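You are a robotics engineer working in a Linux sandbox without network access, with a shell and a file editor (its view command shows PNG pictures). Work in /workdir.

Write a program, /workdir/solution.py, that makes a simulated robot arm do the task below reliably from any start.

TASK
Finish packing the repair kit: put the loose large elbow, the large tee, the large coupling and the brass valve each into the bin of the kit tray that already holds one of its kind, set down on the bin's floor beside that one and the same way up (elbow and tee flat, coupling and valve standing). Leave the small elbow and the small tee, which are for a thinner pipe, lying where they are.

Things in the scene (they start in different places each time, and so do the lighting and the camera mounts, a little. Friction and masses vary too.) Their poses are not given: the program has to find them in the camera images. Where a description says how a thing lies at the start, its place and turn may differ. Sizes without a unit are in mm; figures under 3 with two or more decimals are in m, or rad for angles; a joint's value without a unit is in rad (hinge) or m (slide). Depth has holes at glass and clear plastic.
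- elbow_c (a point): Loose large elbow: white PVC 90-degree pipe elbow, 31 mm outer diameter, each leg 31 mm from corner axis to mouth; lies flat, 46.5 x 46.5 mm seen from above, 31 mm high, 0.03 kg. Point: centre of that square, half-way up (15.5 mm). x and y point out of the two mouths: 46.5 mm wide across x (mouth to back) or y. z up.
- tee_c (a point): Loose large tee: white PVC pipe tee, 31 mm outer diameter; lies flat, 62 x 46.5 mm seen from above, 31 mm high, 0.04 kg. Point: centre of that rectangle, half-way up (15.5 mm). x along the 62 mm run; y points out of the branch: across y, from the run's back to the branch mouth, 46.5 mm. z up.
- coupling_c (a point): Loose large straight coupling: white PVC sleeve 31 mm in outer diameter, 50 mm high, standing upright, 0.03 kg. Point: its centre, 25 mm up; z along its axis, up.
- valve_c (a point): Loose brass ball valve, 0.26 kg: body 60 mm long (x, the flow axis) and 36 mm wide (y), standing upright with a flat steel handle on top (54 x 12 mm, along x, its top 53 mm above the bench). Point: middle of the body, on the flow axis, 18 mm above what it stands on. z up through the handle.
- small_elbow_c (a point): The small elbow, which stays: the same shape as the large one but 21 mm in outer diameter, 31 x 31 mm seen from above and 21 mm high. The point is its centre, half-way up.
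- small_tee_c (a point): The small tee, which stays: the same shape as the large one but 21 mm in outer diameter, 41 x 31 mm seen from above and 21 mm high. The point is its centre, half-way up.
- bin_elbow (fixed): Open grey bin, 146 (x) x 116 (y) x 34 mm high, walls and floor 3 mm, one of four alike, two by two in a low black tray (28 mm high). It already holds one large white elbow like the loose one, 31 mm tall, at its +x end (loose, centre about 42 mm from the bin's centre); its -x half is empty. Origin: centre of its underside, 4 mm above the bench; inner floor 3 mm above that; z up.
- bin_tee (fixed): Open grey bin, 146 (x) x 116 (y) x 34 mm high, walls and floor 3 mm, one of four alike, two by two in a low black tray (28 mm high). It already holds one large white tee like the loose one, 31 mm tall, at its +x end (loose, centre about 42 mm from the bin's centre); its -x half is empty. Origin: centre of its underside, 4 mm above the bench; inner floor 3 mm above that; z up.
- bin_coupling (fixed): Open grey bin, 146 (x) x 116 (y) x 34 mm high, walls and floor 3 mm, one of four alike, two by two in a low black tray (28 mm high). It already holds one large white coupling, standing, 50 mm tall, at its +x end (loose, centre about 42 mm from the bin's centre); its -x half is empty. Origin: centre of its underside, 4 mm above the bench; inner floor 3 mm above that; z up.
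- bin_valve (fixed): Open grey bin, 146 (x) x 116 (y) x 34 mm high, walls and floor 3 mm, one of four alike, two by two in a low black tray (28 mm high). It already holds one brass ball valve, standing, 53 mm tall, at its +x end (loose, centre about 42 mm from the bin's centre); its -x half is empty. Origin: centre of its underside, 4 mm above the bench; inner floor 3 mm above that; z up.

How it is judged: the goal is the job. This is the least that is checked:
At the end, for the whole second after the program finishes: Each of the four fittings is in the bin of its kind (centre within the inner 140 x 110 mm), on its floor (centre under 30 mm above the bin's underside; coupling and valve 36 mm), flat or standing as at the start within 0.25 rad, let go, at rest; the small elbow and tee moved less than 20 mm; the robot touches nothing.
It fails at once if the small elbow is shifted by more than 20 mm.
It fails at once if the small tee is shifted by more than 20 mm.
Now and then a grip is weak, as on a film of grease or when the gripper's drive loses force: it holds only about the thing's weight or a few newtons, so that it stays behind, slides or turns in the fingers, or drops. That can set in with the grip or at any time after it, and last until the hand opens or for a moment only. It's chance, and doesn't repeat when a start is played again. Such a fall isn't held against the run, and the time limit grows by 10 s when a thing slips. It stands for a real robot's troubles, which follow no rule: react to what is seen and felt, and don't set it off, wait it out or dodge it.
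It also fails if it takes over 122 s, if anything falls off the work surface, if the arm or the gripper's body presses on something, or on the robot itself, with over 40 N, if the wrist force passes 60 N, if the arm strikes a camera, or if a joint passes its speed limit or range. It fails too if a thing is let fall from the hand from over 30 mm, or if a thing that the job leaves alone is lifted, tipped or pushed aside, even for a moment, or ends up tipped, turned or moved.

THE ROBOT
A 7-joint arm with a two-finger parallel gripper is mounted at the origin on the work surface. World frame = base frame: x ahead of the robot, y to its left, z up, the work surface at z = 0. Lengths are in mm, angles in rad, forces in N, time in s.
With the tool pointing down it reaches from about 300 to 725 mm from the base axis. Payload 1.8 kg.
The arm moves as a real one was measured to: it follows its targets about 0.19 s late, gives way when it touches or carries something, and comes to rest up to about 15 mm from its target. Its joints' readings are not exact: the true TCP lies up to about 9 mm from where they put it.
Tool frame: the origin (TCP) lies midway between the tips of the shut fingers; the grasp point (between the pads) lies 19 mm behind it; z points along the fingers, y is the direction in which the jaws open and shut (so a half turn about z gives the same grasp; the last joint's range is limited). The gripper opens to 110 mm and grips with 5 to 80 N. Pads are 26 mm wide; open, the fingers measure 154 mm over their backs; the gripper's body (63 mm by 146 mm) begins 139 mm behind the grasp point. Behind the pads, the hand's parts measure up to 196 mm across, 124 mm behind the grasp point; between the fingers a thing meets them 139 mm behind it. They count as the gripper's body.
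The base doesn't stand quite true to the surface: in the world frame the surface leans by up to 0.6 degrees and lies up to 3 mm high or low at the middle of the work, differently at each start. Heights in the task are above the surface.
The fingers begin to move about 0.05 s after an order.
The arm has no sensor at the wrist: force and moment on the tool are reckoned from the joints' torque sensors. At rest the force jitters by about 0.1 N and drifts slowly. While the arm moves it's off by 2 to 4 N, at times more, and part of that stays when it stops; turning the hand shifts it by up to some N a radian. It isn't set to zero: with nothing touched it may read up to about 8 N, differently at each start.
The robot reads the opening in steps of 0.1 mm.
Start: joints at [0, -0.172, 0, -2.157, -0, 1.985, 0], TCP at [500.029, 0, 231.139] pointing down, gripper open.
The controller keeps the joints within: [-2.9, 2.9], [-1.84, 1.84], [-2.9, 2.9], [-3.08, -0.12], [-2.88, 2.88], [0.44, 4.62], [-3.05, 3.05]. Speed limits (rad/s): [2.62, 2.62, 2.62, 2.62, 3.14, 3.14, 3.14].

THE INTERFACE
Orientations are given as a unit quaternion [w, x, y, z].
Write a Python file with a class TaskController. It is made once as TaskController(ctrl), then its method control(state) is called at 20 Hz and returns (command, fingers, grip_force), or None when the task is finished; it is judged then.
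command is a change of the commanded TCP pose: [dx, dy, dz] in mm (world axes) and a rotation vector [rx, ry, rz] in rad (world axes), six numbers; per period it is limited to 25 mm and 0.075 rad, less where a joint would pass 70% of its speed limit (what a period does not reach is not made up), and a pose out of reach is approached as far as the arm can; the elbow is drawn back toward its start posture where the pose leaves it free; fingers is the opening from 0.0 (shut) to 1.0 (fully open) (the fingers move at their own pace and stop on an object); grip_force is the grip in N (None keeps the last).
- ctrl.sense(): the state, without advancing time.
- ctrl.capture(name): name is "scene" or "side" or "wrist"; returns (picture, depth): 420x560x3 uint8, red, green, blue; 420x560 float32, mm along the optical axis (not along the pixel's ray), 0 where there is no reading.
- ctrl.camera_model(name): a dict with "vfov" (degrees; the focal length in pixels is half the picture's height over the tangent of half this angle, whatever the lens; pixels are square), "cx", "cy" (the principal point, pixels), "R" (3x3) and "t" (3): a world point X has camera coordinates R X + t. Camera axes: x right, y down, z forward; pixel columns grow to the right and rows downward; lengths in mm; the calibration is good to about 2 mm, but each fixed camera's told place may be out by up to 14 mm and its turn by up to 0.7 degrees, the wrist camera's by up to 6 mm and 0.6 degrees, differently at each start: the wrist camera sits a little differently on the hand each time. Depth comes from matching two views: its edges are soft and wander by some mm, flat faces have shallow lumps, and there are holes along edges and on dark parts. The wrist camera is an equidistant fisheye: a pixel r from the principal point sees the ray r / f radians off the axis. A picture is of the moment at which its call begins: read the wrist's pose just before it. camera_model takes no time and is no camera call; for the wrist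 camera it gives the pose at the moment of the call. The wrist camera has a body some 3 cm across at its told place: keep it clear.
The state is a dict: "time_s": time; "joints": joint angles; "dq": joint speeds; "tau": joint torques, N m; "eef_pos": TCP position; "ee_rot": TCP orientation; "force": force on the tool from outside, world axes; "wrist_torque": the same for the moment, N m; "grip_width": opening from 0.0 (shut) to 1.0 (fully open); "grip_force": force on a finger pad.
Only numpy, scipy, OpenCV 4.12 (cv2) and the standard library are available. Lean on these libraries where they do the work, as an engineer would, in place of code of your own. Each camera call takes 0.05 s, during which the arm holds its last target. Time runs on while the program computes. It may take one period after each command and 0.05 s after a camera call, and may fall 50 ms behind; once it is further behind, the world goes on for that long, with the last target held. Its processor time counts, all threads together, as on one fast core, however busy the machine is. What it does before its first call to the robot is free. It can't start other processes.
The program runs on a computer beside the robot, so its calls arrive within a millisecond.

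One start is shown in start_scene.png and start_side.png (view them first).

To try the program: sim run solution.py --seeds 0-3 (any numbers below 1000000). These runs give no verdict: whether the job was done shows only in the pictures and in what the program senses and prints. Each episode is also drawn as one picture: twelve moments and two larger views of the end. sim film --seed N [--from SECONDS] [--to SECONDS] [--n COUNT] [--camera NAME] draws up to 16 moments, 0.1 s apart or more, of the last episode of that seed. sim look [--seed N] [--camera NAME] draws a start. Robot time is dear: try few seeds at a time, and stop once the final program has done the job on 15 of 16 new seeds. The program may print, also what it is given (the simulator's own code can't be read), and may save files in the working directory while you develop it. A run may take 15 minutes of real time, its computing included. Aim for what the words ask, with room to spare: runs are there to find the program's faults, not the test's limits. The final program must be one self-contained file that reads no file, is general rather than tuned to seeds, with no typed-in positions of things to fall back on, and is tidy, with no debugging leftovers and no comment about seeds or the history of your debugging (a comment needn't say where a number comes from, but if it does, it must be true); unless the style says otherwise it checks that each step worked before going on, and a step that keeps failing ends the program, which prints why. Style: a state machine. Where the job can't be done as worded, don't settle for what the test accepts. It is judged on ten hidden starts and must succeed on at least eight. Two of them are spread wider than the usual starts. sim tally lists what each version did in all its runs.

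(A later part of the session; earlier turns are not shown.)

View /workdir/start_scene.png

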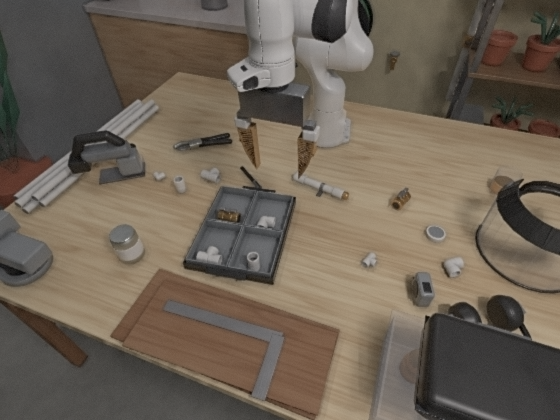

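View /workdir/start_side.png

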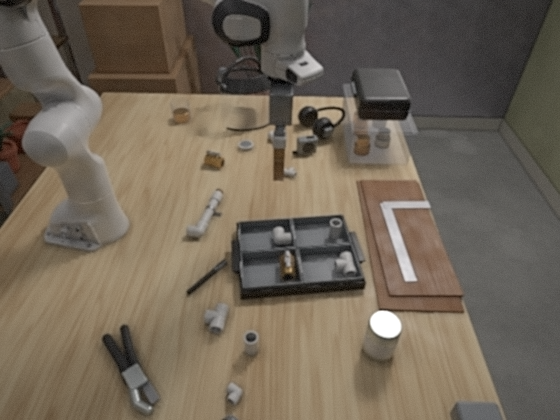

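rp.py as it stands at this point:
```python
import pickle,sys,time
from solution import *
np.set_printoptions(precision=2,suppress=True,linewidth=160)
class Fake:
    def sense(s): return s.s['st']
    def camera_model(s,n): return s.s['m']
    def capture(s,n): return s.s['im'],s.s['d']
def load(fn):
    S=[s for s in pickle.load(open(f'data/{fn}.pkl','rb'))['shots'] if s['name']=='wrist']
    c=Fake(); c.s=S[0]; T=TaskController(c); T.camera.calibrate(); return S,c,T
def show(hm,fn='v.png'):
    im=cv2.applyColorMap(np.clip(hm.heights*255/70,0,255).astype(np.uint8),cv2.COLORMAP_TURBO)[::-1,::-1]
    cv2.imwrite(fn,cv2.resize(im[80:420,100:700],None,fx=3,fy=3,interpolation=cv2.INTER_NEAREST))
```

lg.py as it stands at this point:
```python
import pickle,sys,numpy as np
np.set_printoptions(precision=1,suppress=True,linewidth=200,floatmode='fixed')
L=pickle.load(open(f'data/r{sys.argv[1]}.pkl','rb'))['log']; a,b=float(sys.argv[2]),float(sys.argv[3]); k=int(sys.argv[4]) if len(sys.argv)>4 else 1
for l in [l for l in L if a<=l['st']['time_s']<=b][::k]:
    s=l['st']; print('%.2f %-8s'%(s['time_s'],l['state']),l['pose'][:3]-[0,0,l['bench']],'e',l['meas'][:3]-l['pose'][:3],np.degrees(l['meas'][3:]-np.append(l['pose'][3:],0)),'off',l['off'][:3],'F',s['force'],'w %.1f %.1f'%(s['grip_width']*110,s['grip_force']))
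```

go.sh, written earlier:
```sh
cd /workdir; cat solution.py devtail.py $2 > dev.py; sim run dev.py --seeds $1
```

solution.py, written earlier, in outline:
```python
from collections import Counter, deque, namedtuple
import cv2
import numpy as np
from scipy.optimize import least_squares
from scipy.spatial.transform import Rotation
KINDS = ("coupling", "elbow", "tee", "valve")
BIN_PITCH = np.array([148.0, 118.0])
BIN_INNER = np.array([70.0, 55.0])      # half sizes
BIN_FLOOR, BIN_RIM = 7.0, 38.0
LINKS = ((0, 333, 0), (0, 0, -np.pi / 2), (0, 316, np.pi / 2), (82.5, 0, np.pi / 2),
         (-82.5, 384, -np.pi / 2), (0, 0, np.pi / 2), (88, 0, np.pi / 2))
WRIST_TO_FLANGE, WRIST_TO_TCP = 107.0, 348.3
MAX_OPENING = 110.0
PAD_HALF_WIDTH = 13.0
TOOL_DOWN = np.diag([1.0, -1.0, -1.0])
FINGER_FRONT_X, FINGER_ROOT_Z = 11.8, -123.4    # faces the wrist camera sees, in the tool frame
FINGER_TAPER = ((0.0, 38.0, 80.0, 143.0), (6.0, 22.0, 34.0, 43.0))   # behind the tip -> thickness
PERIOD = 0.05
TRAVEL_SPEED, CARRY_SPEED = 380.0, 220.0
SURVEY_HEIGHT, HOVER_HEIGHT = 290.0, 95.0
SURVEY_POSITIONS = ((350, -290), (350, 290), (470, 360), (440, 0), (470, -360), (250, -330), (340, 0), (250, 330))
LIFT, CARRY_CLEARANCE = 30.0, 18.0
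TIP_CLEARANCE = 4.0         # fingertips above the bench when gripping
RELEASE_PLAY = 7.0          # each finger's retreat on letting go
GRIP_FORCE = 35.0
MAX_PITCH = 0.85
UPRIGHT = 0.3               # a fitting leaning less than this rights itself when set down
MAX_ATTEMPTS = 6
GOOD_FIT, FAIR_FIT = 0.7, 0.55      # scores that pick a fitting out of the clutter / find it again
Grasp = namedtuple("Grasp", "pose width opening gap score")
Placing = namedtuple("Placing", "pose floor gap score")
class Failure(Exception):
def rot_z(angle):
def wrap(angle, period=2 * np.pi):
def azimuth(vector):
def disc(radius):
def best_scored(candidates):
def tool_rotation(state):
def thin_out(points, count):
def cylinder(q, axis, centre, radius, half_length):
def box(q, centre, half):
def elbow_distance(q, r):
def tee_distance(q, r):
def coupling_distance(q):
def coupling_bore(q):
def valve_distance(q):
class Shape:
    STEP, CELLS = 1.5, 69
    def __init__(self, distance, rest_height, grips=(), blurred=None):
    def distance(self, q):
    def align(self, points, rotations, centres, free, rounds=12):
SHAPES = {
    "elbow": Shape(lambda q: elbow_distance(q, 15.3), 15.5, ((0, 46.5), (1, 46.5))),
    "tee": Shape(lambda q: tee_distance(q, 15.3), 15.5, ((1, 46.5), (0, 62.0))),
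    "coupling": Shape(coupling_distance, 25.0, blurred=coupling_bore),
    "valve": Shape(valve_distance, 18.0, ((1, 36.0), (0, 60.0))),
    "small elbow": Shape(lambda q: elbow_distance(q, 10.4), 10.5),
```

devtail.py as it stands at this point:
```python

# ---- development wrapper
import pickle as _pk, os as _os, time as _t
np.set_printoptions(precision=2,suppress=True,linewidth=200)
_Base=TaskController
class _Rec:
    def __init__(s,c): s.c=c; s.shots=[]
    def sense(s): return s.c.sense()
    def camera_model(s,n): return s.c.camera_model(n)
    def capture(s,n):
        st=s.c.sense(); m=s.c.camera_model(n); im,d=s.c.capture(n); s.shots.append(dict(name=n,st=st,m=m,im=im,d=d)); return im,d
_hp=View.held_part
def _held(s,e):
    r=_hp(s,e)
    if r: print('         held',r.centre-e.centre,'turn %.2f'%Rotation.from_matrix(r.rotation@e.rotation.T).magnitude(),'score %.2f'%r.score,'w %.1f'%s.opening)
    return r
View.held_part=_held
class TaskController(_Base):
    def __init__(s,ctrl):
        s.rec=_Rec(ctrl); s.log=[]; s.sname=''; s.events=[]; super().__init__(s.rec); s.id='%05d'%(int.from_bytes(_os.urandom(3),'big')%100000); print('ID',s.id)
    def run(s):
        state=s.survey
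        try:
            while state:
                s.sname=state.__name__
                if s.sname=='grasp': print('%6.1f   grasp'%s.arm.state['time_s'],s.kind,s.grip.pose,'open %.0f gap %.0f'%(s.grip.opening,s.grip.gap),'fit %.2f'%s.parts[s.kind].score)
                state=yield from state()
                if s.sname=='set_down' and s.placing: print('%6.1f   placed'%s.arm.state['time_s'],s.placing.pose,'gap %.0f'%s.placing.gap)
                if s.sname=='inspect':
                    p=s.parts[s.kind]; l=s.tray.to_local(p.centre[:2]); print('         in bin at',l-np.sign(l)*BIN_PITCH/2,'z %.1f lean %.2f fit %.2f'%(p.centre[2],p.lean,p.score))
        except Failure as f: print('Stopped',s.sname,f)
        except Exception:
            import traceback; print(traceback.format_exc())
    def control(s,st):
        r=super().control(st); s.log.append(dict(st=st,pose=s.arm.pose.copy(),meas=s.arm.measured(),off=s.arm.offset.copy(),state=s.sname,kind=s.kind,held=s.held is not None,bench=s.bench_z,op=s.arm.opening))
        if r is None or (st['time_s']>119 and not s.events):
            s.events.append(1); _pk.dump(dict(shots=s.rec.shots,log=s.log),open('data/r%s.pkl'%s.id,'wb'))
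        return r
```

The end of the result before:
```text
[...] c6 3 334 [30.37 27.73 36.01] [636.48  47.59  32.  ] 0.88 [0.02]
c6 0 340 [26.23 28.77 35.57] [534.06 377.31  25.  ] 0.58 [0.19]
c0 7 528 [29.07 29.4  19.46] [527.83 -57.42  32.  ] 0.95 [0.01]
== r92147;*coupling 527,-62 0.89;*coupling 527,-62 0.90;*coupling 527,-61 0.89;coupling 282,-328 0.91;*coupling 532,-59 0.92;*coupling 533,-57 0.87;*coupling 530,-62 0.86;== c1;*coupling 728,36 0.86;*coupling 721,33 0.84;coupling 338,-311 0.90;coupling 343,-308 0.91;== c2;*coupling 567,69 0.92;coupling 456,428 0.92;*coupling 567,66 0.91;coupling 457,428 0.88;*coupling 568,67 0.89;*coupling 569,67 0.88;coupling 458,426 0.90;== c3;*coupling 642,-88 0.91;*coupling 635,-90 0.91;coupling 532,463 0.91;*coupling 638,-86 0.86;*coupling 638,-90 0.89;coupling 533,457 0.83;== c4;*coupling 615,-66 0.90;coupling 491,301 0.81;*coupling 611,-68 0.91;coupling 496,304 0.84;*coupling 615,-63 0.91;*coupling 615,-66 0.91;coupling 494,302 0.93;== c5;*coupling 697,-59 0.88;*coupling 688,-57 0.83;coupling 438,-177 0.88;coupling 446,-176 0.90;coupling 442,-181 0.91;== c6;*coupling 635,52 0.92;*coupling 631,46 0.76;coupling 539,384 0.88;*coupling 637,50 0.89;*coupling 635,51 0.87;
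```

```bash
cd /workdir; sed -i "s/off=s.arm.offset.copy()/off=s.arm.command-np.append(s.arm.pose,0)/" devtail.py; time bash go.sh 1-2
```

```text
seed 1: ran (54.51 s, 0.56 s of it while the program computed)
  peaks (forces smoothed over 0.04 s; joint_speed as a share of its limit): {'wrist_N': 6.66, 'joint_speed': 0.47}
  printed:
    ID 06862
       6.4   grasp tee [372.3  342.91   4.     0.72   0.  ] open 70 gap 37 fit 0.97
             held [0.33 0.29 0.26] turn 0.00 score 0.98 w 43.8
             held [0.34 0.14 0.36] turn 0.00 score 0.98 w 43.8
      13.2   placed [391.13 341.89   1.79   0.72   0.  ] gap 40
      13.8 s  tee: not packed yet, leaning 0.00 rad
             in bin at [-20.24 289.04] z 15.5 lean 0.00 fit 0.97
      14.2   grasp tee [393.99 341.76   4.     0.71   0.  ] open 70 gap 36 fit 0.97
             held [0.27 0.12 0.37] turn 0.00 score 0.98 w 43.8
             held [0.25 0.1  0.45] turn 0.00 score 0.91 w 43.8
      24.4   placed [591.91  80.81   9.07   0.18   0.  ] gap 9
      25.0 s  tee: packed
             in bin at [-23.17  -0.38] z 22.5 lean 0.00 fit 0.96
      26.5   grasp elbow [493.59 270.48   4.     0.89   0.  ] open 70 gap 40 fit 0.97
             held [ 0.9  -0.58  0.41] turn 0.00 score 0.98 w 43.9
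             held [ 0.97 -0.75  0.28] turn 0.00 score 0.91 w 43.9
      35.4   placed [440.13  53.46   8.79   0.19   0.  ] gap 9
      36.1 s  elbow: packed
             in bin at [-21.39  -0.67] z 22.5 lean 0.00 fit 0.97
      39.5   grasp valve [ 632.95 -344.86    4.      0.88    0.  ] open 60 gap 13 fit 0.94
             held [1.6  0.05 0.12] turn 0.00 score 0.94 w 33.0
             held [1.78 0.43 0.  ] turn 0.00 score 0.94 w 33.0
      49.5   placed [612.4  -38.47   9.49   0.19   0.  ] gap 13
      50.0 s  valve: packed
             in bin at [-20.99  -1.49] z 25.0 lean 0.00 fit 0.94
    Stopped approach the coupling is out of reach or leaves the fingers no room
seed 2: ran (43.62 s, 0.47 s of it while the program computed)
  peaks (forces smoothed over 0.04 s; joint_speed as a share of its limit): {'wrist_N': 6.95, 'joint_speed': 0.26}
  printed:
    ID 48309
       2.8   grasp tee [ 486.44 -212.79    4.     -1.63    0.  ] open 70 gap 40 fit 0.97
             held [-2.94  0.2   0.84] turn 0.00 score 0.98 w 43.9
             held [-3.05  0.37  0.83] turn 0.00 score 0.95 w 43.9
      11.9   placed [569.86  64.1    8.78  -0.16   0.  ] gap 9
      12.4 s  tee: packed
             in bin at [-28.39  -1.9 ] z 22.5 lean 0.00 fit 0.96
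      14.6   grasp valve [ 633.09 -233.17    4.     -0.64    0.  ] open 60 gap 40 fit 0.92
             held [0.2  0.31 0.23] turn 0.00 score 0.94 w 33.0
             held [0.51 0.31 0.29] turn 0.00 score 0.94 w 31.7
      26.0   placed [420.53  89.18   9.98  -0.16   0.  ] gap 14
      26.5 s  valve: packed
             in bin at [-23.24  -2.34] z 25.0 lean 0.00 fit 0.94
      29.2   grasp elbow [ 448.49 -379.2     4.     -0.87    0.  ] open 70 gap 40 fit 0.97
             held [-1.61 -0.12  0.59] turn 0.00 score 0.96 w 43.2
             held [-1.52  0.08  0.59] turn 0.00 score 0.96 w 43.2
      39.2   placed [404.29 -30.64   9.05  -0.16   0.  ] gap 10
      39.9 s  elbow: packed
             in bin at [-20.79  -2.35] z 22.5 lean 0.00 fit 0.96
    Stopped approach the coupling is out of reach or leaves the fingers no room
seed 1 drawn, picture: /workdir/pics/film_11_1.png
seed 2 drawn, picture: /workdir/pics/film_11_2.png
2 run

real	0m48.058s
user	0m0.019s
sys	0m0.007s
```

```bash
cd /workdir; cat > replay.py <<'E'
import pickle,sys,numpy as np,cv2
import solution as so
from rp import show
class Rep:
    def __init__(s,D): s.S=D['shots'];s.i=0
    def sense(s): return s.S[min(s.i,len(s.S)-1)]['st']
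    def camera_model(s,n): return s.S[s.i]['m']
    def capture(s,n): s.i+=1; return s.S[s.i-1]['im'],s.S[s.i-1]['d']
def replay(id,until):
    D=pickle.load(open(f'data/r{id}.pkl','rb')); c=Rep(D); T=so.TaskController(c)
    for l in D['log']:
        if l['st']['time_s']>until or T.control(l['st']) is None: break
    return T,D
def timeline(id):
    L=pickle.load(open(f'data/r{id}.pkl','rb'))['log']; p=None
    for l in L:
        if l['state']!=p: print('%.1f %s'%(l['st']['time_s'],l['state']),end=' | '); p=l['state']
    print()
E
cat > t6.py <<'E'
from replay import *
timeline('48309')
T,D=replay('48309',100); p=T.parts['coupling']; print(p,T.grip)
ob=so.HeightMap(T.map.heights); ob.erase(p,6); show(ob,'v1.png')
T,D=replay('06862',9.4); print(T.held,T.plan_in_bin(),T.righting_pitch(),T.twins['tee'].centre,T.tray); show(T.map.with_walls(T.tray))
E
python3 t6.py; python3 lg.py 48309 14 26.6 2
```

View /workdir/v1.png

View /workdir/v.png

```text
0.0 select | 0.4 approach | 2.8 grasp | 6.1 carry | 8.7 set_down | 11.9 inspect | 12.4 select | 12.5 approach | 14.6 grasp | 18.4 carry | 22.5 set_down | 26.0 inspect | 26.5 select | 26.6 approach | 29.2 grasp | 32.9 carry | 35.9 set_down | 39.2 inspect | 39.9 select | 40.0 approach | 
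  12.4 s  tee: packed
  26.5 s  valve: packed
  39.9 s  elbow: packed
Stopped in state approach: the coupling is out of reach or leaves the fingers no room
Part(kind='coupling', rotation=array([[ 0.06,  1.  ,  0.  ],
       [-1.  ,  0.06,  0.  ],
       [ 0.  ,  0.  ,  1.  ]]), centre=array([495.58, 305.77,  25.  ]), score=np.float64(0.9228970496948895)) Grasp(pose=array([495.58, 305.77,  10.  ,  -0.  ,   0.  ]), width=31.0, opening=55.0, gap=np.float32(0.0), score=np.float64(-26.705603369751582))
Part(kind='tee', rotation=array([[ 1.  ,  0.01, -0.01],
       [ 0.01, -1.  ,  0.  ],
       [-0.01, -0.  , -1.  ]]), centre=array([  1.55,   0.  , -13.43]), score=np.float64(0.9678656675944705)) Placing(pose=array([596.96,  82.69,   8.79,   0.19,   0.  ]), floor=7.0, gap=np.float32(4.0), score=np.float64(10.124419966159515)) 0.0 [654.11  85.95  22.5 ] Tray(centre=array([550.74,  17.96]), yaw=np.float64(0.18706443013954518))
14.04 approach [ 632.9 -233.4   95.0] e [-2.4  4.5 -0.5] [ 1.0 -0.1 -0.1] off [ 1.5  1.8 -0.5] F [-0.9 -1.5 -4.1] w 109.9 0.0
14.14 approach [ 632.9 -233.4   95.0] e [ 1.3 -3.3 -1.8] [ 0.5 -0.3 -0.2] off [-3.7  7.6  1.5] F [ 0.3 -2.0 -2.8] w 109.9 0.0
14.24 approach [ 632.9 -233.4   95.0] e [ 2.1 -3.4 -2.4] [ 0.3 -0.3 -0.2] off [-5.2  8.0  2.4] F [-0.2 -1.4 -3.8] w 109.9 0.0
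14.34 approach [ 632.9 -233.4   95.0] e [ 2.9 -0.9 -2.3] [ 0.2 -0.2 -0.1] off [-6.2  5.9  2.8] F [-0.4 -1.1 -4.1] w 109.9 0.0
14.44 approach [ 632.9 -233.4   95.0] e [ 3.3  1.4 -2.3] [ 0.3 -0.2 -0.0] off [-6.5  4.4  3.0] F [-0.6 -1.6 -3.6] w 109.9 0.0
14.54 approach [ 632.9 -233.4   95.0] e [ 3.5  1.8 -2.0] [ 0.3 -0.2  0.0] off [-7.0  3.7  3.2] F [-0.5 -2.0 -3.9] w 109.9 0.0
14.64 grasp    [ 633.0 -233.3   96.3] e [ 3.3  1.2 -1.5] [ 0.6 -0.2  0.1] off [-7.4  3.3  3.2] F [ 0.3 -1.3 -3.9] w 109.9 0.0
14.79 grasp    [ 633.1 -233.2   96.3] e [ 2.9 -0.4 -1.0] [ 0.9 -0.2  0.2] off [-8.2  3.2  3.0] F [-0.6 -1.4 -4.8] w 100.9 0.0
14.89 grasp    [ 633.1 -233.2   96.3] e [ 2.8 -0.8 -0.9] [ 0.5 -0.2  0.2] off [-8.6  3.4  3.1] F [-0.5 -1.5 -4.3] w 68.8 0.0
14.99 grasp    [ 633.1 -233.2   96.3] e [ 3.0  0.0 -0.9] [ 0.2 -0.2  0.2] off [-9.3  2.9  3.3] F [-0.9 -1.2 -4.1] w 61.1 0.0
15.09 grasp    [ 633.1 -233.2   96.3] e [ 3.4  1.2 -1.0] [ 0.2 -0.2  0.3] off [-10.1   1.9   3.5] F [-1.8 -0.6 -4.1] w 60.2 0.0
15.19 grasp    [ 633.1 -233.2   96.3] e [ 3.5  1.4 -0.9] [ 0.1 -0.2  0.3] off [-10.6   1.5   3.6] F [-2.0 -1.1 -4.0] w 60.0 0.0
15.29 grasp    [ 633.1 -233.2   96.3] e [ 3.2  0.8 -0.7] [ 0.1 -0.2  0.2] off [-10.8   1.6   3.5] F [-1.3 -0.9 -4.3] w 60.0 0.0
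15.39 grasp    [ 633.1 -233.2   96.3] e [ 2.8 -0.1 -0.4] [ 0.1 -0.2  0.2] off [-10.9   1.9   3.3] F [-0.5 -0.6 -3.5] w 60.0 0.0
15.49 grasp    [ 633.1 -233.2   95.2] e [ 2.3 -0.6  0.8] [ 0.1 -0.2  0.2] off [-5.5 -0.1  0.2] F [-0.5 -0.2 -2.5] w 60.0 0.0
15.59 grasp    [ 633.1 -233.2   91.2] e [ 1.9 -0.7  4.8] [ 0.1 -0.1  0.2] off [-3.3 -0.7 -1.8] F [-1.0 -0.2 -2.5] w 60.0 0.0
15.69 grasp    [ 633.1 -233.2   84.8] e [ 1.1 -0.1 10.3] [ 0.0 -0.0  0.2] off [-2.9 -0.7 -2.1] F [-0.4 -1.2 -2.6] w 60.0 0.0
15.79 grasp    [ 633.1 -233.2   76.2] e [-0.5  1.2 16.5] [0.1 0.2 0.1] off [-2.0 -1.2 -2.8] F [-1.6 -1.0 -2.9] w 60.0 0.0
15.89 grasp    [ 633.1 -233.2   67.2] e [-1.4  2.0 21.4] [0.1 0.2 0.2] off [-1.5 -2.1 -4.0] F [-0.8 -0.3 -1.8] w 60.0 0.0
15.99 grasp    [ 633.1 -233.2   58.2] e [-1.6  1.9 23.6] [0.1 0.1 0.3] off [-1.1 -2.5 -5.2] F [-1.0 -1.6 -0.5] w 60.0 0.0
16.09 grasp    [ 633.1 -233.2   49.2] e [-1.9  1.3 23.1] [0.1 0.1 0.2] off [-0.5 -2.1 -5.5] F [-1.1 -1.0 -2.1] w 60.0 0.0
16.19 grasp    [ 633.1 -233.2   40.2] e [-2.0  0.9 21.1] [0.1 0.1 0.2] off [ 0.1 -1.8 -4.9] F [ 0.9 -0.9 -2.5] w 60.0 0.0
16.29 grasp    [ 633.1 -233.2   31.2] e [-1.7  0.9 19.2] [0.1 0.2 0.1] off [ 0.2 -2.1 -4.0] F [-0.2 -2.2 -3.4] w 60.0 0.0
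16.39 grasp    [ 633.1 -233.2   22.2] e [-1.1  1.0 18.5] [0.1 0.2 0.1] off [ 0.2 -2.2 -3.4] F [-1.0 -2.3 -4.4] w 60.0 0.0
16.49 grasp    [ 633.1 -233.2   13.9] e [-0.6  0.9 18.3] [0.1 0.2 0.1] off [ 0.1 -2.5 -3.4] F [ 0.2 -2.1 -2.4] w 60.0 0.0
16.59 grasp    [ 633.1 -233.2    8.3] e [-0.4  0.8 15.8] [0.1 0.1 0.1] off [ 0.7 -3.0 -3.7] F [-1.5 -0.9 -2.8] w 60.0 0.0
16.69 grasp    [ 633.1 -233.2    4.8] e [-0.5  0.5 11.7] [0.1 0.1 0.1] off [ 1.4 -3.3 -3.8] F [-0.6 -2.5 -3.7] w 60.0 0.0
16.79 grasp    [ 633.1 -233.2    4.0] e [-0.6  0.1  5.6] [0.1 0.1 0.0] off [-1.6 -1.8 -0.6] F [-0.9 -2.9 -4.1] w 60.0 0.0
16.89 grasp    [ 633.1 -233.2    4.0] e [-0.8  0.0  0.6] [ 0.0  0.2 -0.0] off [-3.2 -0.8  0.2] F [-1.1 -2.7 -3.5] w 60.0 0.0
16.99 grasp    [ 633.1 -233.2    4.0] e [-1.5  0.5 -1.1] [ 0.1  0.3 -0.0] off [-3.3 -0.7  0.2] F [-0.7 -2.8 -3.5] w 58.3 0.0
17.09 grasp    [ 633.1 -233.2    4.0] e [-1.3  1.0 -1.1] [0.1 0.4 0.1] off [-3.3 -0.8  0.2] F [-1.0 -2.5 -3.7] w 53.2 0.0
17.19 grasp    [ 633.1 -233.2    4.0] e [-1.3  1.2 -1.1] [0.1 0.4 0.1] off [-3.3 -0.7  0.2] F [-1.1 -2.4 -3.8] w 47.8 0.0
17.29 grasp    [ 633.1 -233.2    4.0] e [-1.3  1.1 -1.1] [0.1 0.4 0.1] off [-3.3 -0.7  0.2] F [-1.0 -2.4 -3.9] w 42.3 0.0
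17.39 grasp    [ 633.1 -233.2    4.0] e [-1.2  1.6 -1.2] [0.1 0.4 0.2] off [-3.3 -0.7  0.2] F [-0.6 -2.2 -3.8] w 37.0 0.3
17.49 grasp    [ 633.1 -233.2    4.0] e [-1.1  1.8 -1.2] [0.2 0.4 0.2] off [-3.1 -0.3  0.2] F [-0.9 -2.3 -4.0] w 33.0 35.0
17.59 grasp    [ 633.1 -233.2    4.0] e [-1.1  1.8 -1.2] [0.2 0.4 0.2] off [-3.2 -0.5  0.2] F [-0.9 -2.4 -3.7] w 33.0 35.0
17.69 grasp    [ 633.1 -233.2    4.0] e [-1.1  1.8 -1.2] [0.2 0.4 0.2] off [-3.3 -0.6  0.2] F [-1.0 -2.3 -3.2] w 33.0 35.0
17.79 grasp    [ 633.1 -233.2    6.8] e [-1.1  1.8 -4.0] [0.2 0.4 0.2] off [-8.5 -1.2  4.4] F [-1.1 -2.2 -3.2] w 33.0 35.0
17.89 grasp    [ 633.1 -233.2   12.0] e [-1.2  1.4 -9.1] [0.1 0.4 0.1] off [-8.3 -1.0  5.1] F [-0.8 -1.6 -6.3] w 33.0 35.0
17.99 grasp    [ 633.1 -233.2   19.7] e [ -1.6   0.3 -16.6] [-0.0  0.3 -0.1] off [-7.0 -0.3  6.5] F [-0.7 -1.9 -7.1] w 33.0 35.0
18.09 grasp    [ 633.1 -233.2   29.0] e [ -1.6   0.1 -24.4] [-0.0  0.3 -0.2] off [-5.8  0.6  9.0] F [-0.6 -1.7 -7.1] w 33.0 35.0
18.19 grasp    [ 633.1 -233.2   34.0] e [ -1.9   0.5 -24.1] [-0.0  0.4 -0.1] off [-6.3  0.2 10.9] F [-0.4 -0.7 -6.6] w 33.0 35.0
18.29 grasp    [ 633.1 -233.2   34.0] e [ -1.2   0.9 -14.4] [-0.0  0.4 -0.0] off [-5.7 -0.7 10.2] F [-0.7 -1.4 -7.3] w 33.0 35.0
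18.39 grasp    [ 633.1 -233.2   34.0] e [ 0.6  0.4 -3.8] [-0.0  0.1  0.1] off [-5.1 -1.3  7.5] F [-1.2 -1.1 -6.1] w 33.0 35.0
18.59 carry    [ 633.1 -233.2   38.0] e [ 3.6 -1.3  0.7] [ 0.0 -0.5  0.3] off [-8.6  0.3  6.2] F [-0.8 -1.2 -7.5] w 33.0 35.0
18.69 carry    [ 633.1 -233.2   46.5] e [ 1.8 -0.9 -8.7] [ 0.0 -0.3  0.1] off [-7.1 -0.2  6.7] F [ 0.3 -2.6 -6.1] w 33.0 35.0
18.79 carry    [ 633.1 -233.2   55.1] e [ -1.5   0.5 -18.1] [ 0.1  0.3 -0.0] off [-5.4 -0.8  8.4] F [-0.1 -1.1 -6.7] w 33.0 35.0
18.89 carry    [ 633.1 -233.2   59.0] e [ -2.5   1.2 -19.9] [ 0.1  0.6 -0.1] off [-5.5 -0.6 11.0] F [-0.3 -0.6 -7.9] w 33.0 35.0
18.99 carry    [ 631.9 -232.9   59.0] e [  0.1   0.7 -13.2] [ 0.0  0.5 -0.0] off [-3.1 -2.2 10.3] F [-1.0 -0.8 -7.6] w 33.0 35.0
19.09 carry    [ 628.4 -231.9   59.0] e [ 6.5 -1.2 -4.4] [-0.2 -0.0  0.2] off [-4.2 -2.8  9.1] F [-1.9 -0.9 -7.6] w 33.0 35.0
19.19 carry    [ 622.7 -230.4   59.0] e [14.0 -4.1  2.3] [-0.5 -0.6  0.3] off [-6.2 -2.0  6.4] F [ 0.0 -0.7 -6.7] w 33.0 35.0
19.29 carry    [ 615.2 -228.3   59.0] e [18.9 -6.6  4.4] [-0.9 -0.6  0.2] off [-7.3 -0.9  4.7] F [ 0.8 -1.6 -5.5] w 33.0 35.0
19.39 carry    [ 606.0 -225.5   59.0] e [20.9 -7.7  2.1] [-1.3 -0.1 -0.0] off [-7.0 -0.4  5.2] F [ 0.9 -2.5 -5.9] w 33.0 35.0
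19.49 carry    [ 595.5 -222.0   59.0] e [23.1 -8.5 -1.8] [-1.7  0.3 -0.1] off [-6.9 -0.3  7.1] F [ 0.9 -1.7 -6.9] w 33.0 35.0
19.59 carry    [ 583.8 -217.7   59.0] e [26.9 -9.9 -4.6] [-1.9  0.4 -0.1] off [-7.8 -0.2  9.2] F [-1.6 -2.0 -5.8] w 31.7 36.3
19.69 carry    [ 571.3 -212.7   59.0] e [ 30.4 -11.7  -5.0] [-2.1  0.3 -0.0] off [-9.1  0.1 10.3] F [ 0.3 -3.2 -6.7] w 31.7 36.3
19.79 carry    [ 558.2 -206.8   59.0] e [ 32.5 -13.7  -3.3] [-2.2  0.3 -0.1] off [-10.1   0.7  10.2] F [ 0.6 -1.6 -6.4] w 31.7 36.3
19.89 carry    [ 544.8 -200.0   59.0] e [ 33.5 -15.6  -0.9] [-2.4  0.3 -0.1] off [-10.7   1.4   9.4] F [ 1.0 -1.8 -7.1] w 31.7 36.3
19.99 carry    [ 531.3 -192.4   59.0] e [ 33.4 -17.2   0.8] [-2.5  0.3 -0.0] off [-11.0   1.8   8.6] F [ 0.4 -2.6 -7.2] w 31.7 36.3
20.09 carry    [ 518.0 -183.8   59.0] e [ 32.5 -18.4   1.1] [-2.6  0.3 -0.0] off [-11.2   1.6   8.3] F [-0.6 -2.7 -6.4] w 31.7 36.3
20.19 carry    [ 505.0 -174.2   59.0] e [ 30.9 -19.6   0.2] [-2.7  0.4 -0.0] off [-11.0   1.2   8.6] F [-0.1 -2.3 -7.0] w 31.7 36.3
20.29 carry    [ 492.6 -163.8   59.0] e [ 28.8 -21.2  -0.9] [-2.8  0.4 -0.0] off [-10.6   1.1   9.2] F [-0.5 -2.9 -6.4] w 31.7 36.3
20.39 carry    [ 480.9 -152.4   59.0] e [ 26.6 -23.3  -1.4] [-2.9  0.5  0.0] off [-10.1   1.3   9.7] F [-0.1 -2.1 -6.8] w 31.7 36.3
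20.49 carry    [ 470.0 -140.2   59.0] e [ 24.4 -25.7  -1.1] [-2.9  0.5  0.0] off [-9.5  1.8  9.8] F [ 0.8 -1.6 -6.8] w 31.7 36.3
20.59 carry    [ 460.1 -127.1   59.0] e [ 22.1 -28.0  -0.3] [-3.0  0.5  0.1] off [-8.8  3.0  9.5] F [-0.2 -2.3 -5.7] w 31.7 36.3
20.69 carry    [ 451.3 -113.3   59.0] e [ 19.7 -29.5   0.4] [-3.0  0.5  0.0] off [-7.9  4.5  9.1] F [ 0.1 -3.2 -7.4] w 31.7 36.3
20.79 carry    [443.5 -98.9  59.0] e [ 17.1 -30.4   0.8] [-2.9  0.4 -0.0] off [-7.1  5.8  8.8] F [-0.2 -2.0 -7.1] w 31.7 36.3
20.89 carry    [436.9 -83.9  59.0] e [ 14.2 -31.2   0.8] [-2.7  0.4 -0.1] off [-6.3  6.3  8.6] F [ 0.1 -2.0 -6.0] w 31.7 36.3
20.99 carry    [431.4 -68.6  59.0] e [ 11.2 -32.2   0.6] [-2.4  0.4 -0.2] off [-5.7  6.3  8.6] F [-0.6 -1.5 -7.1] w 31.7 36.3
21.09 carry    [427.1 -53.0  59.0] e [  8.4 -32.9   0.5] [-2.4  0.4 -0.2] off [-5.1  6.1  8.5] F [ 0.9 -1.9 -7.0] w 31.7 36.3
21.19 carry    [423.7 -37.4  59.0] e [  5.8 -33.3   0.6] [-2.4  0.3 -0.1] off [-4.6  5.9  8.4] F [-1.5 -2.9 -6.3] w 31.7 36.3
21.29 carry    [421.3 -21.8  59.0] e [  3.5 -33.4   0.9] [-2.4  0.3 -0.1] off [-4.2  5.7  8.1] F [-0.2 -1.9 -7.2] w 31.7 36.3
21.39 carry    [419.8  -6.6  59.0] e [  1.4 -33.0   1.2] [-2.3  0.2 -0.1] off [-3.8  5.4  7.7] F [-0.0 -2.9 -6.9] w 31.7 36.3
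21.49 carry    [419.0   8.1  59.0] e [ -0.5 -32.1   1.5] [-2.1  0.2 -0.1] off [-2.1  5.4  5.7] F [-0.6 -3.5 -5.6] w 31.7 36.3
21.59 carry    [418.9  22.0  59.0] e [ -2.2 -30.9   1.5] [-1.9  0.1 -0.1] off [2.7 5.8 3.3] F [-0.1 -2.1 -6.9] w 31.7 36.3
21.69 carry    [419.2  35.0  59.0] e [ -3.1 -29.4   1.2] [-1.8  0.2 -0.2] off [4.4 6.1 3.1] F [-0.1 -1.8 -5.7] w 31.7 36.3
21.79 carry    [419.9  46.7  59.0] e [ -3.9 -27.9   1.1] [-1.6  0.1 -0.2] off [4.5 6.3 3.1] F [ 0.1 -2.3 -6.6] w 31.7 36.3
21.89 carry    [420.7  57.1  59.0] e [ -4.8 -25.9   1.0] [-1.4  0.1 -0.2] off [4.7 6.6 3.0] F [ 0.6 -3.2 -6.5] w 31.7 36.3
21.99 carry    [421.7  65.8  59.0] e [ -5.1 -22.8   1.0] [-1.1  0.1 -0.2] off [5.0 6.4 2.9] F [ 0.1 -2.5 -6.9] w 31.7 36.3
22.09 carry    [422.5  72.6  59.0] e [ -4.6 -18.7   1.1] [-0.9  0.0 -0.2] off [5.1 5.4 2.7] F [ 0.6 -1.4 -6.5] w 31.7 36.3
22.19 carry    [423.1  77.3  59.0] e [ -3.7 -13.8   1.1] [-0.6 -0.0 -0.2] off [5.1 3.9 2.5] F [-1.0  0.3 -6.2] w 31.7 36.3
22.29 carry    [423.5  79.7  59.0] e [-2.6 -8.7  0.9] [-0.4  0.0 -0.1] off [4.8 2.7 2.5] F [-0.3 -1.1 -5.5] w 31.7 36.3
22.39 carry    [423.5  80.1  59.0] e [-1.6 -3.9  0.5] [-0.1  0.1 -0.1] off [2.9 1.8 3.3] F [ 0.5 -3.0 -6.1] w 31.7 36.3
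22.49 carry    [423.5  80.1  59.0] e [-1.3 -1.0 -0.0] [ 0.1  0.1 -0.0] off [2.4 1.6 4.2] F [-0.8 -3.7 -6.5] w 31.7 36.3
22.64 set_down [422.5  83.3  58.7] e [-0.6 -2.7 -0.2] [ 0.5  0.2 -0.0] off [0.4 3.5 5.5] F [-0.7 -3.7 -6.9] w 31.7 36.3
22.74 set_down [420.8  88.2  58.7] e [ 0.9 -7.3 -0.1] [0.6 0.2 0.0] off [0.3 3.3 5.7] F [-0.6 -4.5 -6.2] w 31.7 36.3
22.84 set_down [420.5  89.2  58.7] e [ 0.8 -6.1 -0.1] [0.3 0.2 0.0] off [3.0 0.7 4.4] F [-0.3 -3.1 -6.8] w 31.7 36.3
22.94 set_down [420.5  89.2  58.7] e [-0.0 -1.9 -0.1] [0.1 0.2 0.0] off [2.6 0.0 4.7] F [ 0.2 -2.4 -5.8] w 31.7 36.3
23.04 set_down [420.5  89.2  58.7] e [-0.6  1.2 -0.1] [0.3 0.2 0.0] off [ 2.4 -0.9  4.8] F [-0.2 -1.4 -5.2] w 31.7 36.3
23.14 set_down [420.5  89.2  58.7] e [-0.8  1.9 -0.0] [0.3 0.2 0.1] off [ 2.5 -1.6  4.8] F [-0.8 -2.0 -5.0] w 31.7 36.3
23.24 set_down [420.5  89.2  55.9] e [-0.6  1.2  2.9] [0.1 0.2 0.1] off [ 4.8 -1.3  0.4] F [-0.9 -1.5 -5.3] w 31.7 36.3
23.34 set_down [420.5  89.2  50.7] e [ 0.0 -0.1  8.1] [-0.0  0.1  0.1] off [ 4.3 -0.8 -0.0] F [-1.3 -0.7 -5.5] w 31.7 36.3
23.44 set_down [420.5  89.2  43.1] e [ 1.6 -0.9 14.6] [-0.1 -0.1  0.1] off [ 3.3 -0.3 -0.8] F [-1.5 -1.9 -4.6] w 31.7 36.3
23.54 set_down [420.5  89.2  34.1] e [ 2.2 -0.8 19.8] [-0.1 -0.3  0.1] off [ 2.6 -0.2 -1.6] F [-0.4 -1.5 -3.9] w 31.7 36.3
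23.64 set_down [420.5  89.2  25.8] e [ 1.6 -0.2 21.5] [-0.1 -0.4  0.1] off [ 2.6 -0.3 -2.2] F [-0.5 -0.8 -5.5] w 31.7 36.3
23.74 set_down [420.5  89.2  20.3] e [ 0.5  0.1 17.9] [-0.0 -0.3  0.1] off [ 4.0  0.1 -2.0] F [-0.5 -1.5 -5.3] w 31.7 36.3
23.84 set_down [420.5  89.2  16.7] e [-0.6  0.1 11.7] [-0.0 -0.2  0.1] off [ 6.2  0.8 -1.0] F [-0.3 -2.5 -4.2] w 31.7 36.3
23.94 set_down [420.5  89.2  14.4] e [-1.1  0.0  5.9] [0.0 0.0 0.1] off [6.4 1.0 0.1] F [ 0.2 -0.2 -5.5] w 31.7 36.3
24.04 set_down [420.5  89.2  12.2] e [-1.1 -0.1  2.5] [0.0 0.1 0.1] off [6.0 0.8 1.5] F [-0.3 -0.3 -5.9] w 31.7 36.3
24.14 set_down [420.5  89.2  10.0] e [-1.1 -0.2  1.6] [0.0 0.2 0.1] off [5.8 0.8 2.3] F [ 0.8 -1.0 -4.9] w 31.7 36.3
24.24 set_down [420.5  89.2   7.8] e [-0.9 -0.1  2.7] [-0.0  0.2  0.1] off [5.9 0.9 1.9] F [ 0.9 -0.6 -4.8] w 31.7 36.3
24.34 set_down [420.5  89.2   5.6] e [-0.3  0.2  4.7] [-0.0  0.0  0.1] off [5.6 0.7 0.9] F [ 0.3 -1.6 -4.8] w 31.7 36.3
24.44 set_down [420.5  89.2   3.4] e [0.5 0.5 6.4] [ 0.0 -0.1  0.1] off [ 5.1  0.3 -0.1] F [-0.5 -1.7 -1.1] w 31.8 36.1
24.54 set_down [420.5  89.2   9.7] e [1.5 0.5 0.0] [ 0.0 -0.2  0.1] off [1.3 0.9 4.2] F [-1.0 -1.6 -0.6] w 31.8 36.0
24.64 set_down [420.5  89.2   9.7] e [ 2.1  0.4 -0.4] [ 0.0 -0.3  0.2] off [0.7 0.9 4.8] F [ 0.5 -1.7 -0.8] w 31.8 35.9
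24.74 set_down [420.5  89.2   9.7] e [ 2.2  0.4 -0.3] [ 0.0 -0.3  0.2] off [0.7 0.9 4.8] F [-0.2 -2.2 -2.2] w 31.8 35.9
24.84 set_down [420.5  89.2   9.7] e [ 2.2  0.4 -0.3] [ 0.0 -0.3  0.2] off [0.7 0.9 4.8] F [-0.3 -2.2 -2.6] w 35.7 0.2
24.94 set_down [420.5  89.2   9.7] e [ 2.3  0.5 -0.3] [ 0.0 -0.3  0.2] off [0.7 0.9 4.8] F [ 0.2 -2.4 -2.4] w 40.6 0.0
25.04 set_down [420.5  89.2   9.7] e [ 2.3  0.6 -0.2] [ 0.0 -0.3  0.2] off [0.7 0.9 4.8] F [ 0.1 -2.3 -2.6] w 45.7 0.0
25.14 set_down [420.5  89.2  10.8] e [ 2.4  0.7 -1.3] [ 0.0 -0.3  0.2] off [-4.3  0.0  8.6] F [ 0.2 -2.2 -2.6] w 46.9 0.0
25.24 set_down [420.5  89.2  14.8] e [ 2.4  0.7 -5.3] [ 0.0 -0.3  0.2] off [-5.0  0.7  9.4] F [ 0.2 -2.3 -3.0] w 47.0 0.0
25.34 set_down [420.5  89.2  21.2] e [  1.5   0.4 -10.6] [ 0.0 -0.2  0.1] off [-4.6  1.4  9.6] F [ 0.5 -2.2 -4.5] w 47.0 0.0
25.44 set_down [420.5  89.2  30.4] e [  0.6  -0.0 -16.5] [ 0.0 -0.0  0.0] off [-4.0  2.1  9.9] F [-1.2 -1.3 -4.5] w 47.0 0.0
25.54 set_down [420.5  89.2  43.7] e [  0.9  -0.3 -24.0] [ 0.0  0.0 -0.1] off [-4.0  2.5 10.1] F [-1.0 -2.2 -3.6] w 47.0 0.0
25.64 set_down [420.5  89.2  62.9] e [  1.7  -0.5 -34.8] [ 0.0  0.1 -0.2] off [-4.5  2.9 10.6] F [-0.7 -1.4 -4.8] w 47.0 0.0
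25.74 set_down [420.5  89.2  81.7] e [  2.1  -0.8 -42.1] [ 0.0  0.2 -0.3] off [-5.4  3.3 11.4] F [ 0.3 -0.9 -5.0] w 47.0 0.0
25.84 set_down [420.5  89.2  91.1] e [  2.3  -0.9 -35.2] [-0.1  0.3 -0.4] off [-7.8  3.2 12.0] F [-0.4 -1.6 -5.8] w 47.0 0.0
25.94 set_down [420.5  89.2  95.0] e [  3.2  -0.7 -19.5] [-0.2  0.2 -0.4] off [-11.5   2.4  10.4] F [ 0.2 -1.8 -4.0] w 47.0 0.0
26.04 inspect  [423.2  89.3  95.0] e [ 0.9 -0.4 -2.5] [-0.2 -0.3 -0.2] off [1.6 4.0 2.1] F [ 0.6 -1.8 -3.8] w 47.0 0.0
26.14 inspect  [424.2  89.3  95.0] e [1.2 0.0 7.6] [-0.1 -1.0 -0.0] off [-2.3  4.1 -2.9] F [-0.2 -2.2 -2.0] w 72.9 0.0
26.24 inspect  [424.2  89.3  95.0] e [1.7 0.3 8.5] [-0.1 -1.1  0.0] off [-3.0  3.7 -2.8] F [-1.2 -2.4 -3.5] w 103.8 0.0
26.34 inspect  [424.2  89.3  95.0] e [-0.1 -0.4  4.8] [-0.1 -0.6 -0.1] off [-0.6  4.0 -1.4] F [-1.1 -2.1 -3.9] w 109.2 0.0
26.44 inspect  [424.2  89.3  95.0] e [-2.2 -1.1  0.7] [-0.1 -0.1 -0.2] off [0.7 4.4 0.6] F [-0.4 -1.4 -4.0] w 109.9 0.0
26.54 select   [424.2  89.3  94.8] e [-3.2 -1.3 -1.5] [-0.2  0.2 -0.3] off [1.0 4.4 2.9] F [-0.7 -2.9 -4.5] w 109.9 0.0
```

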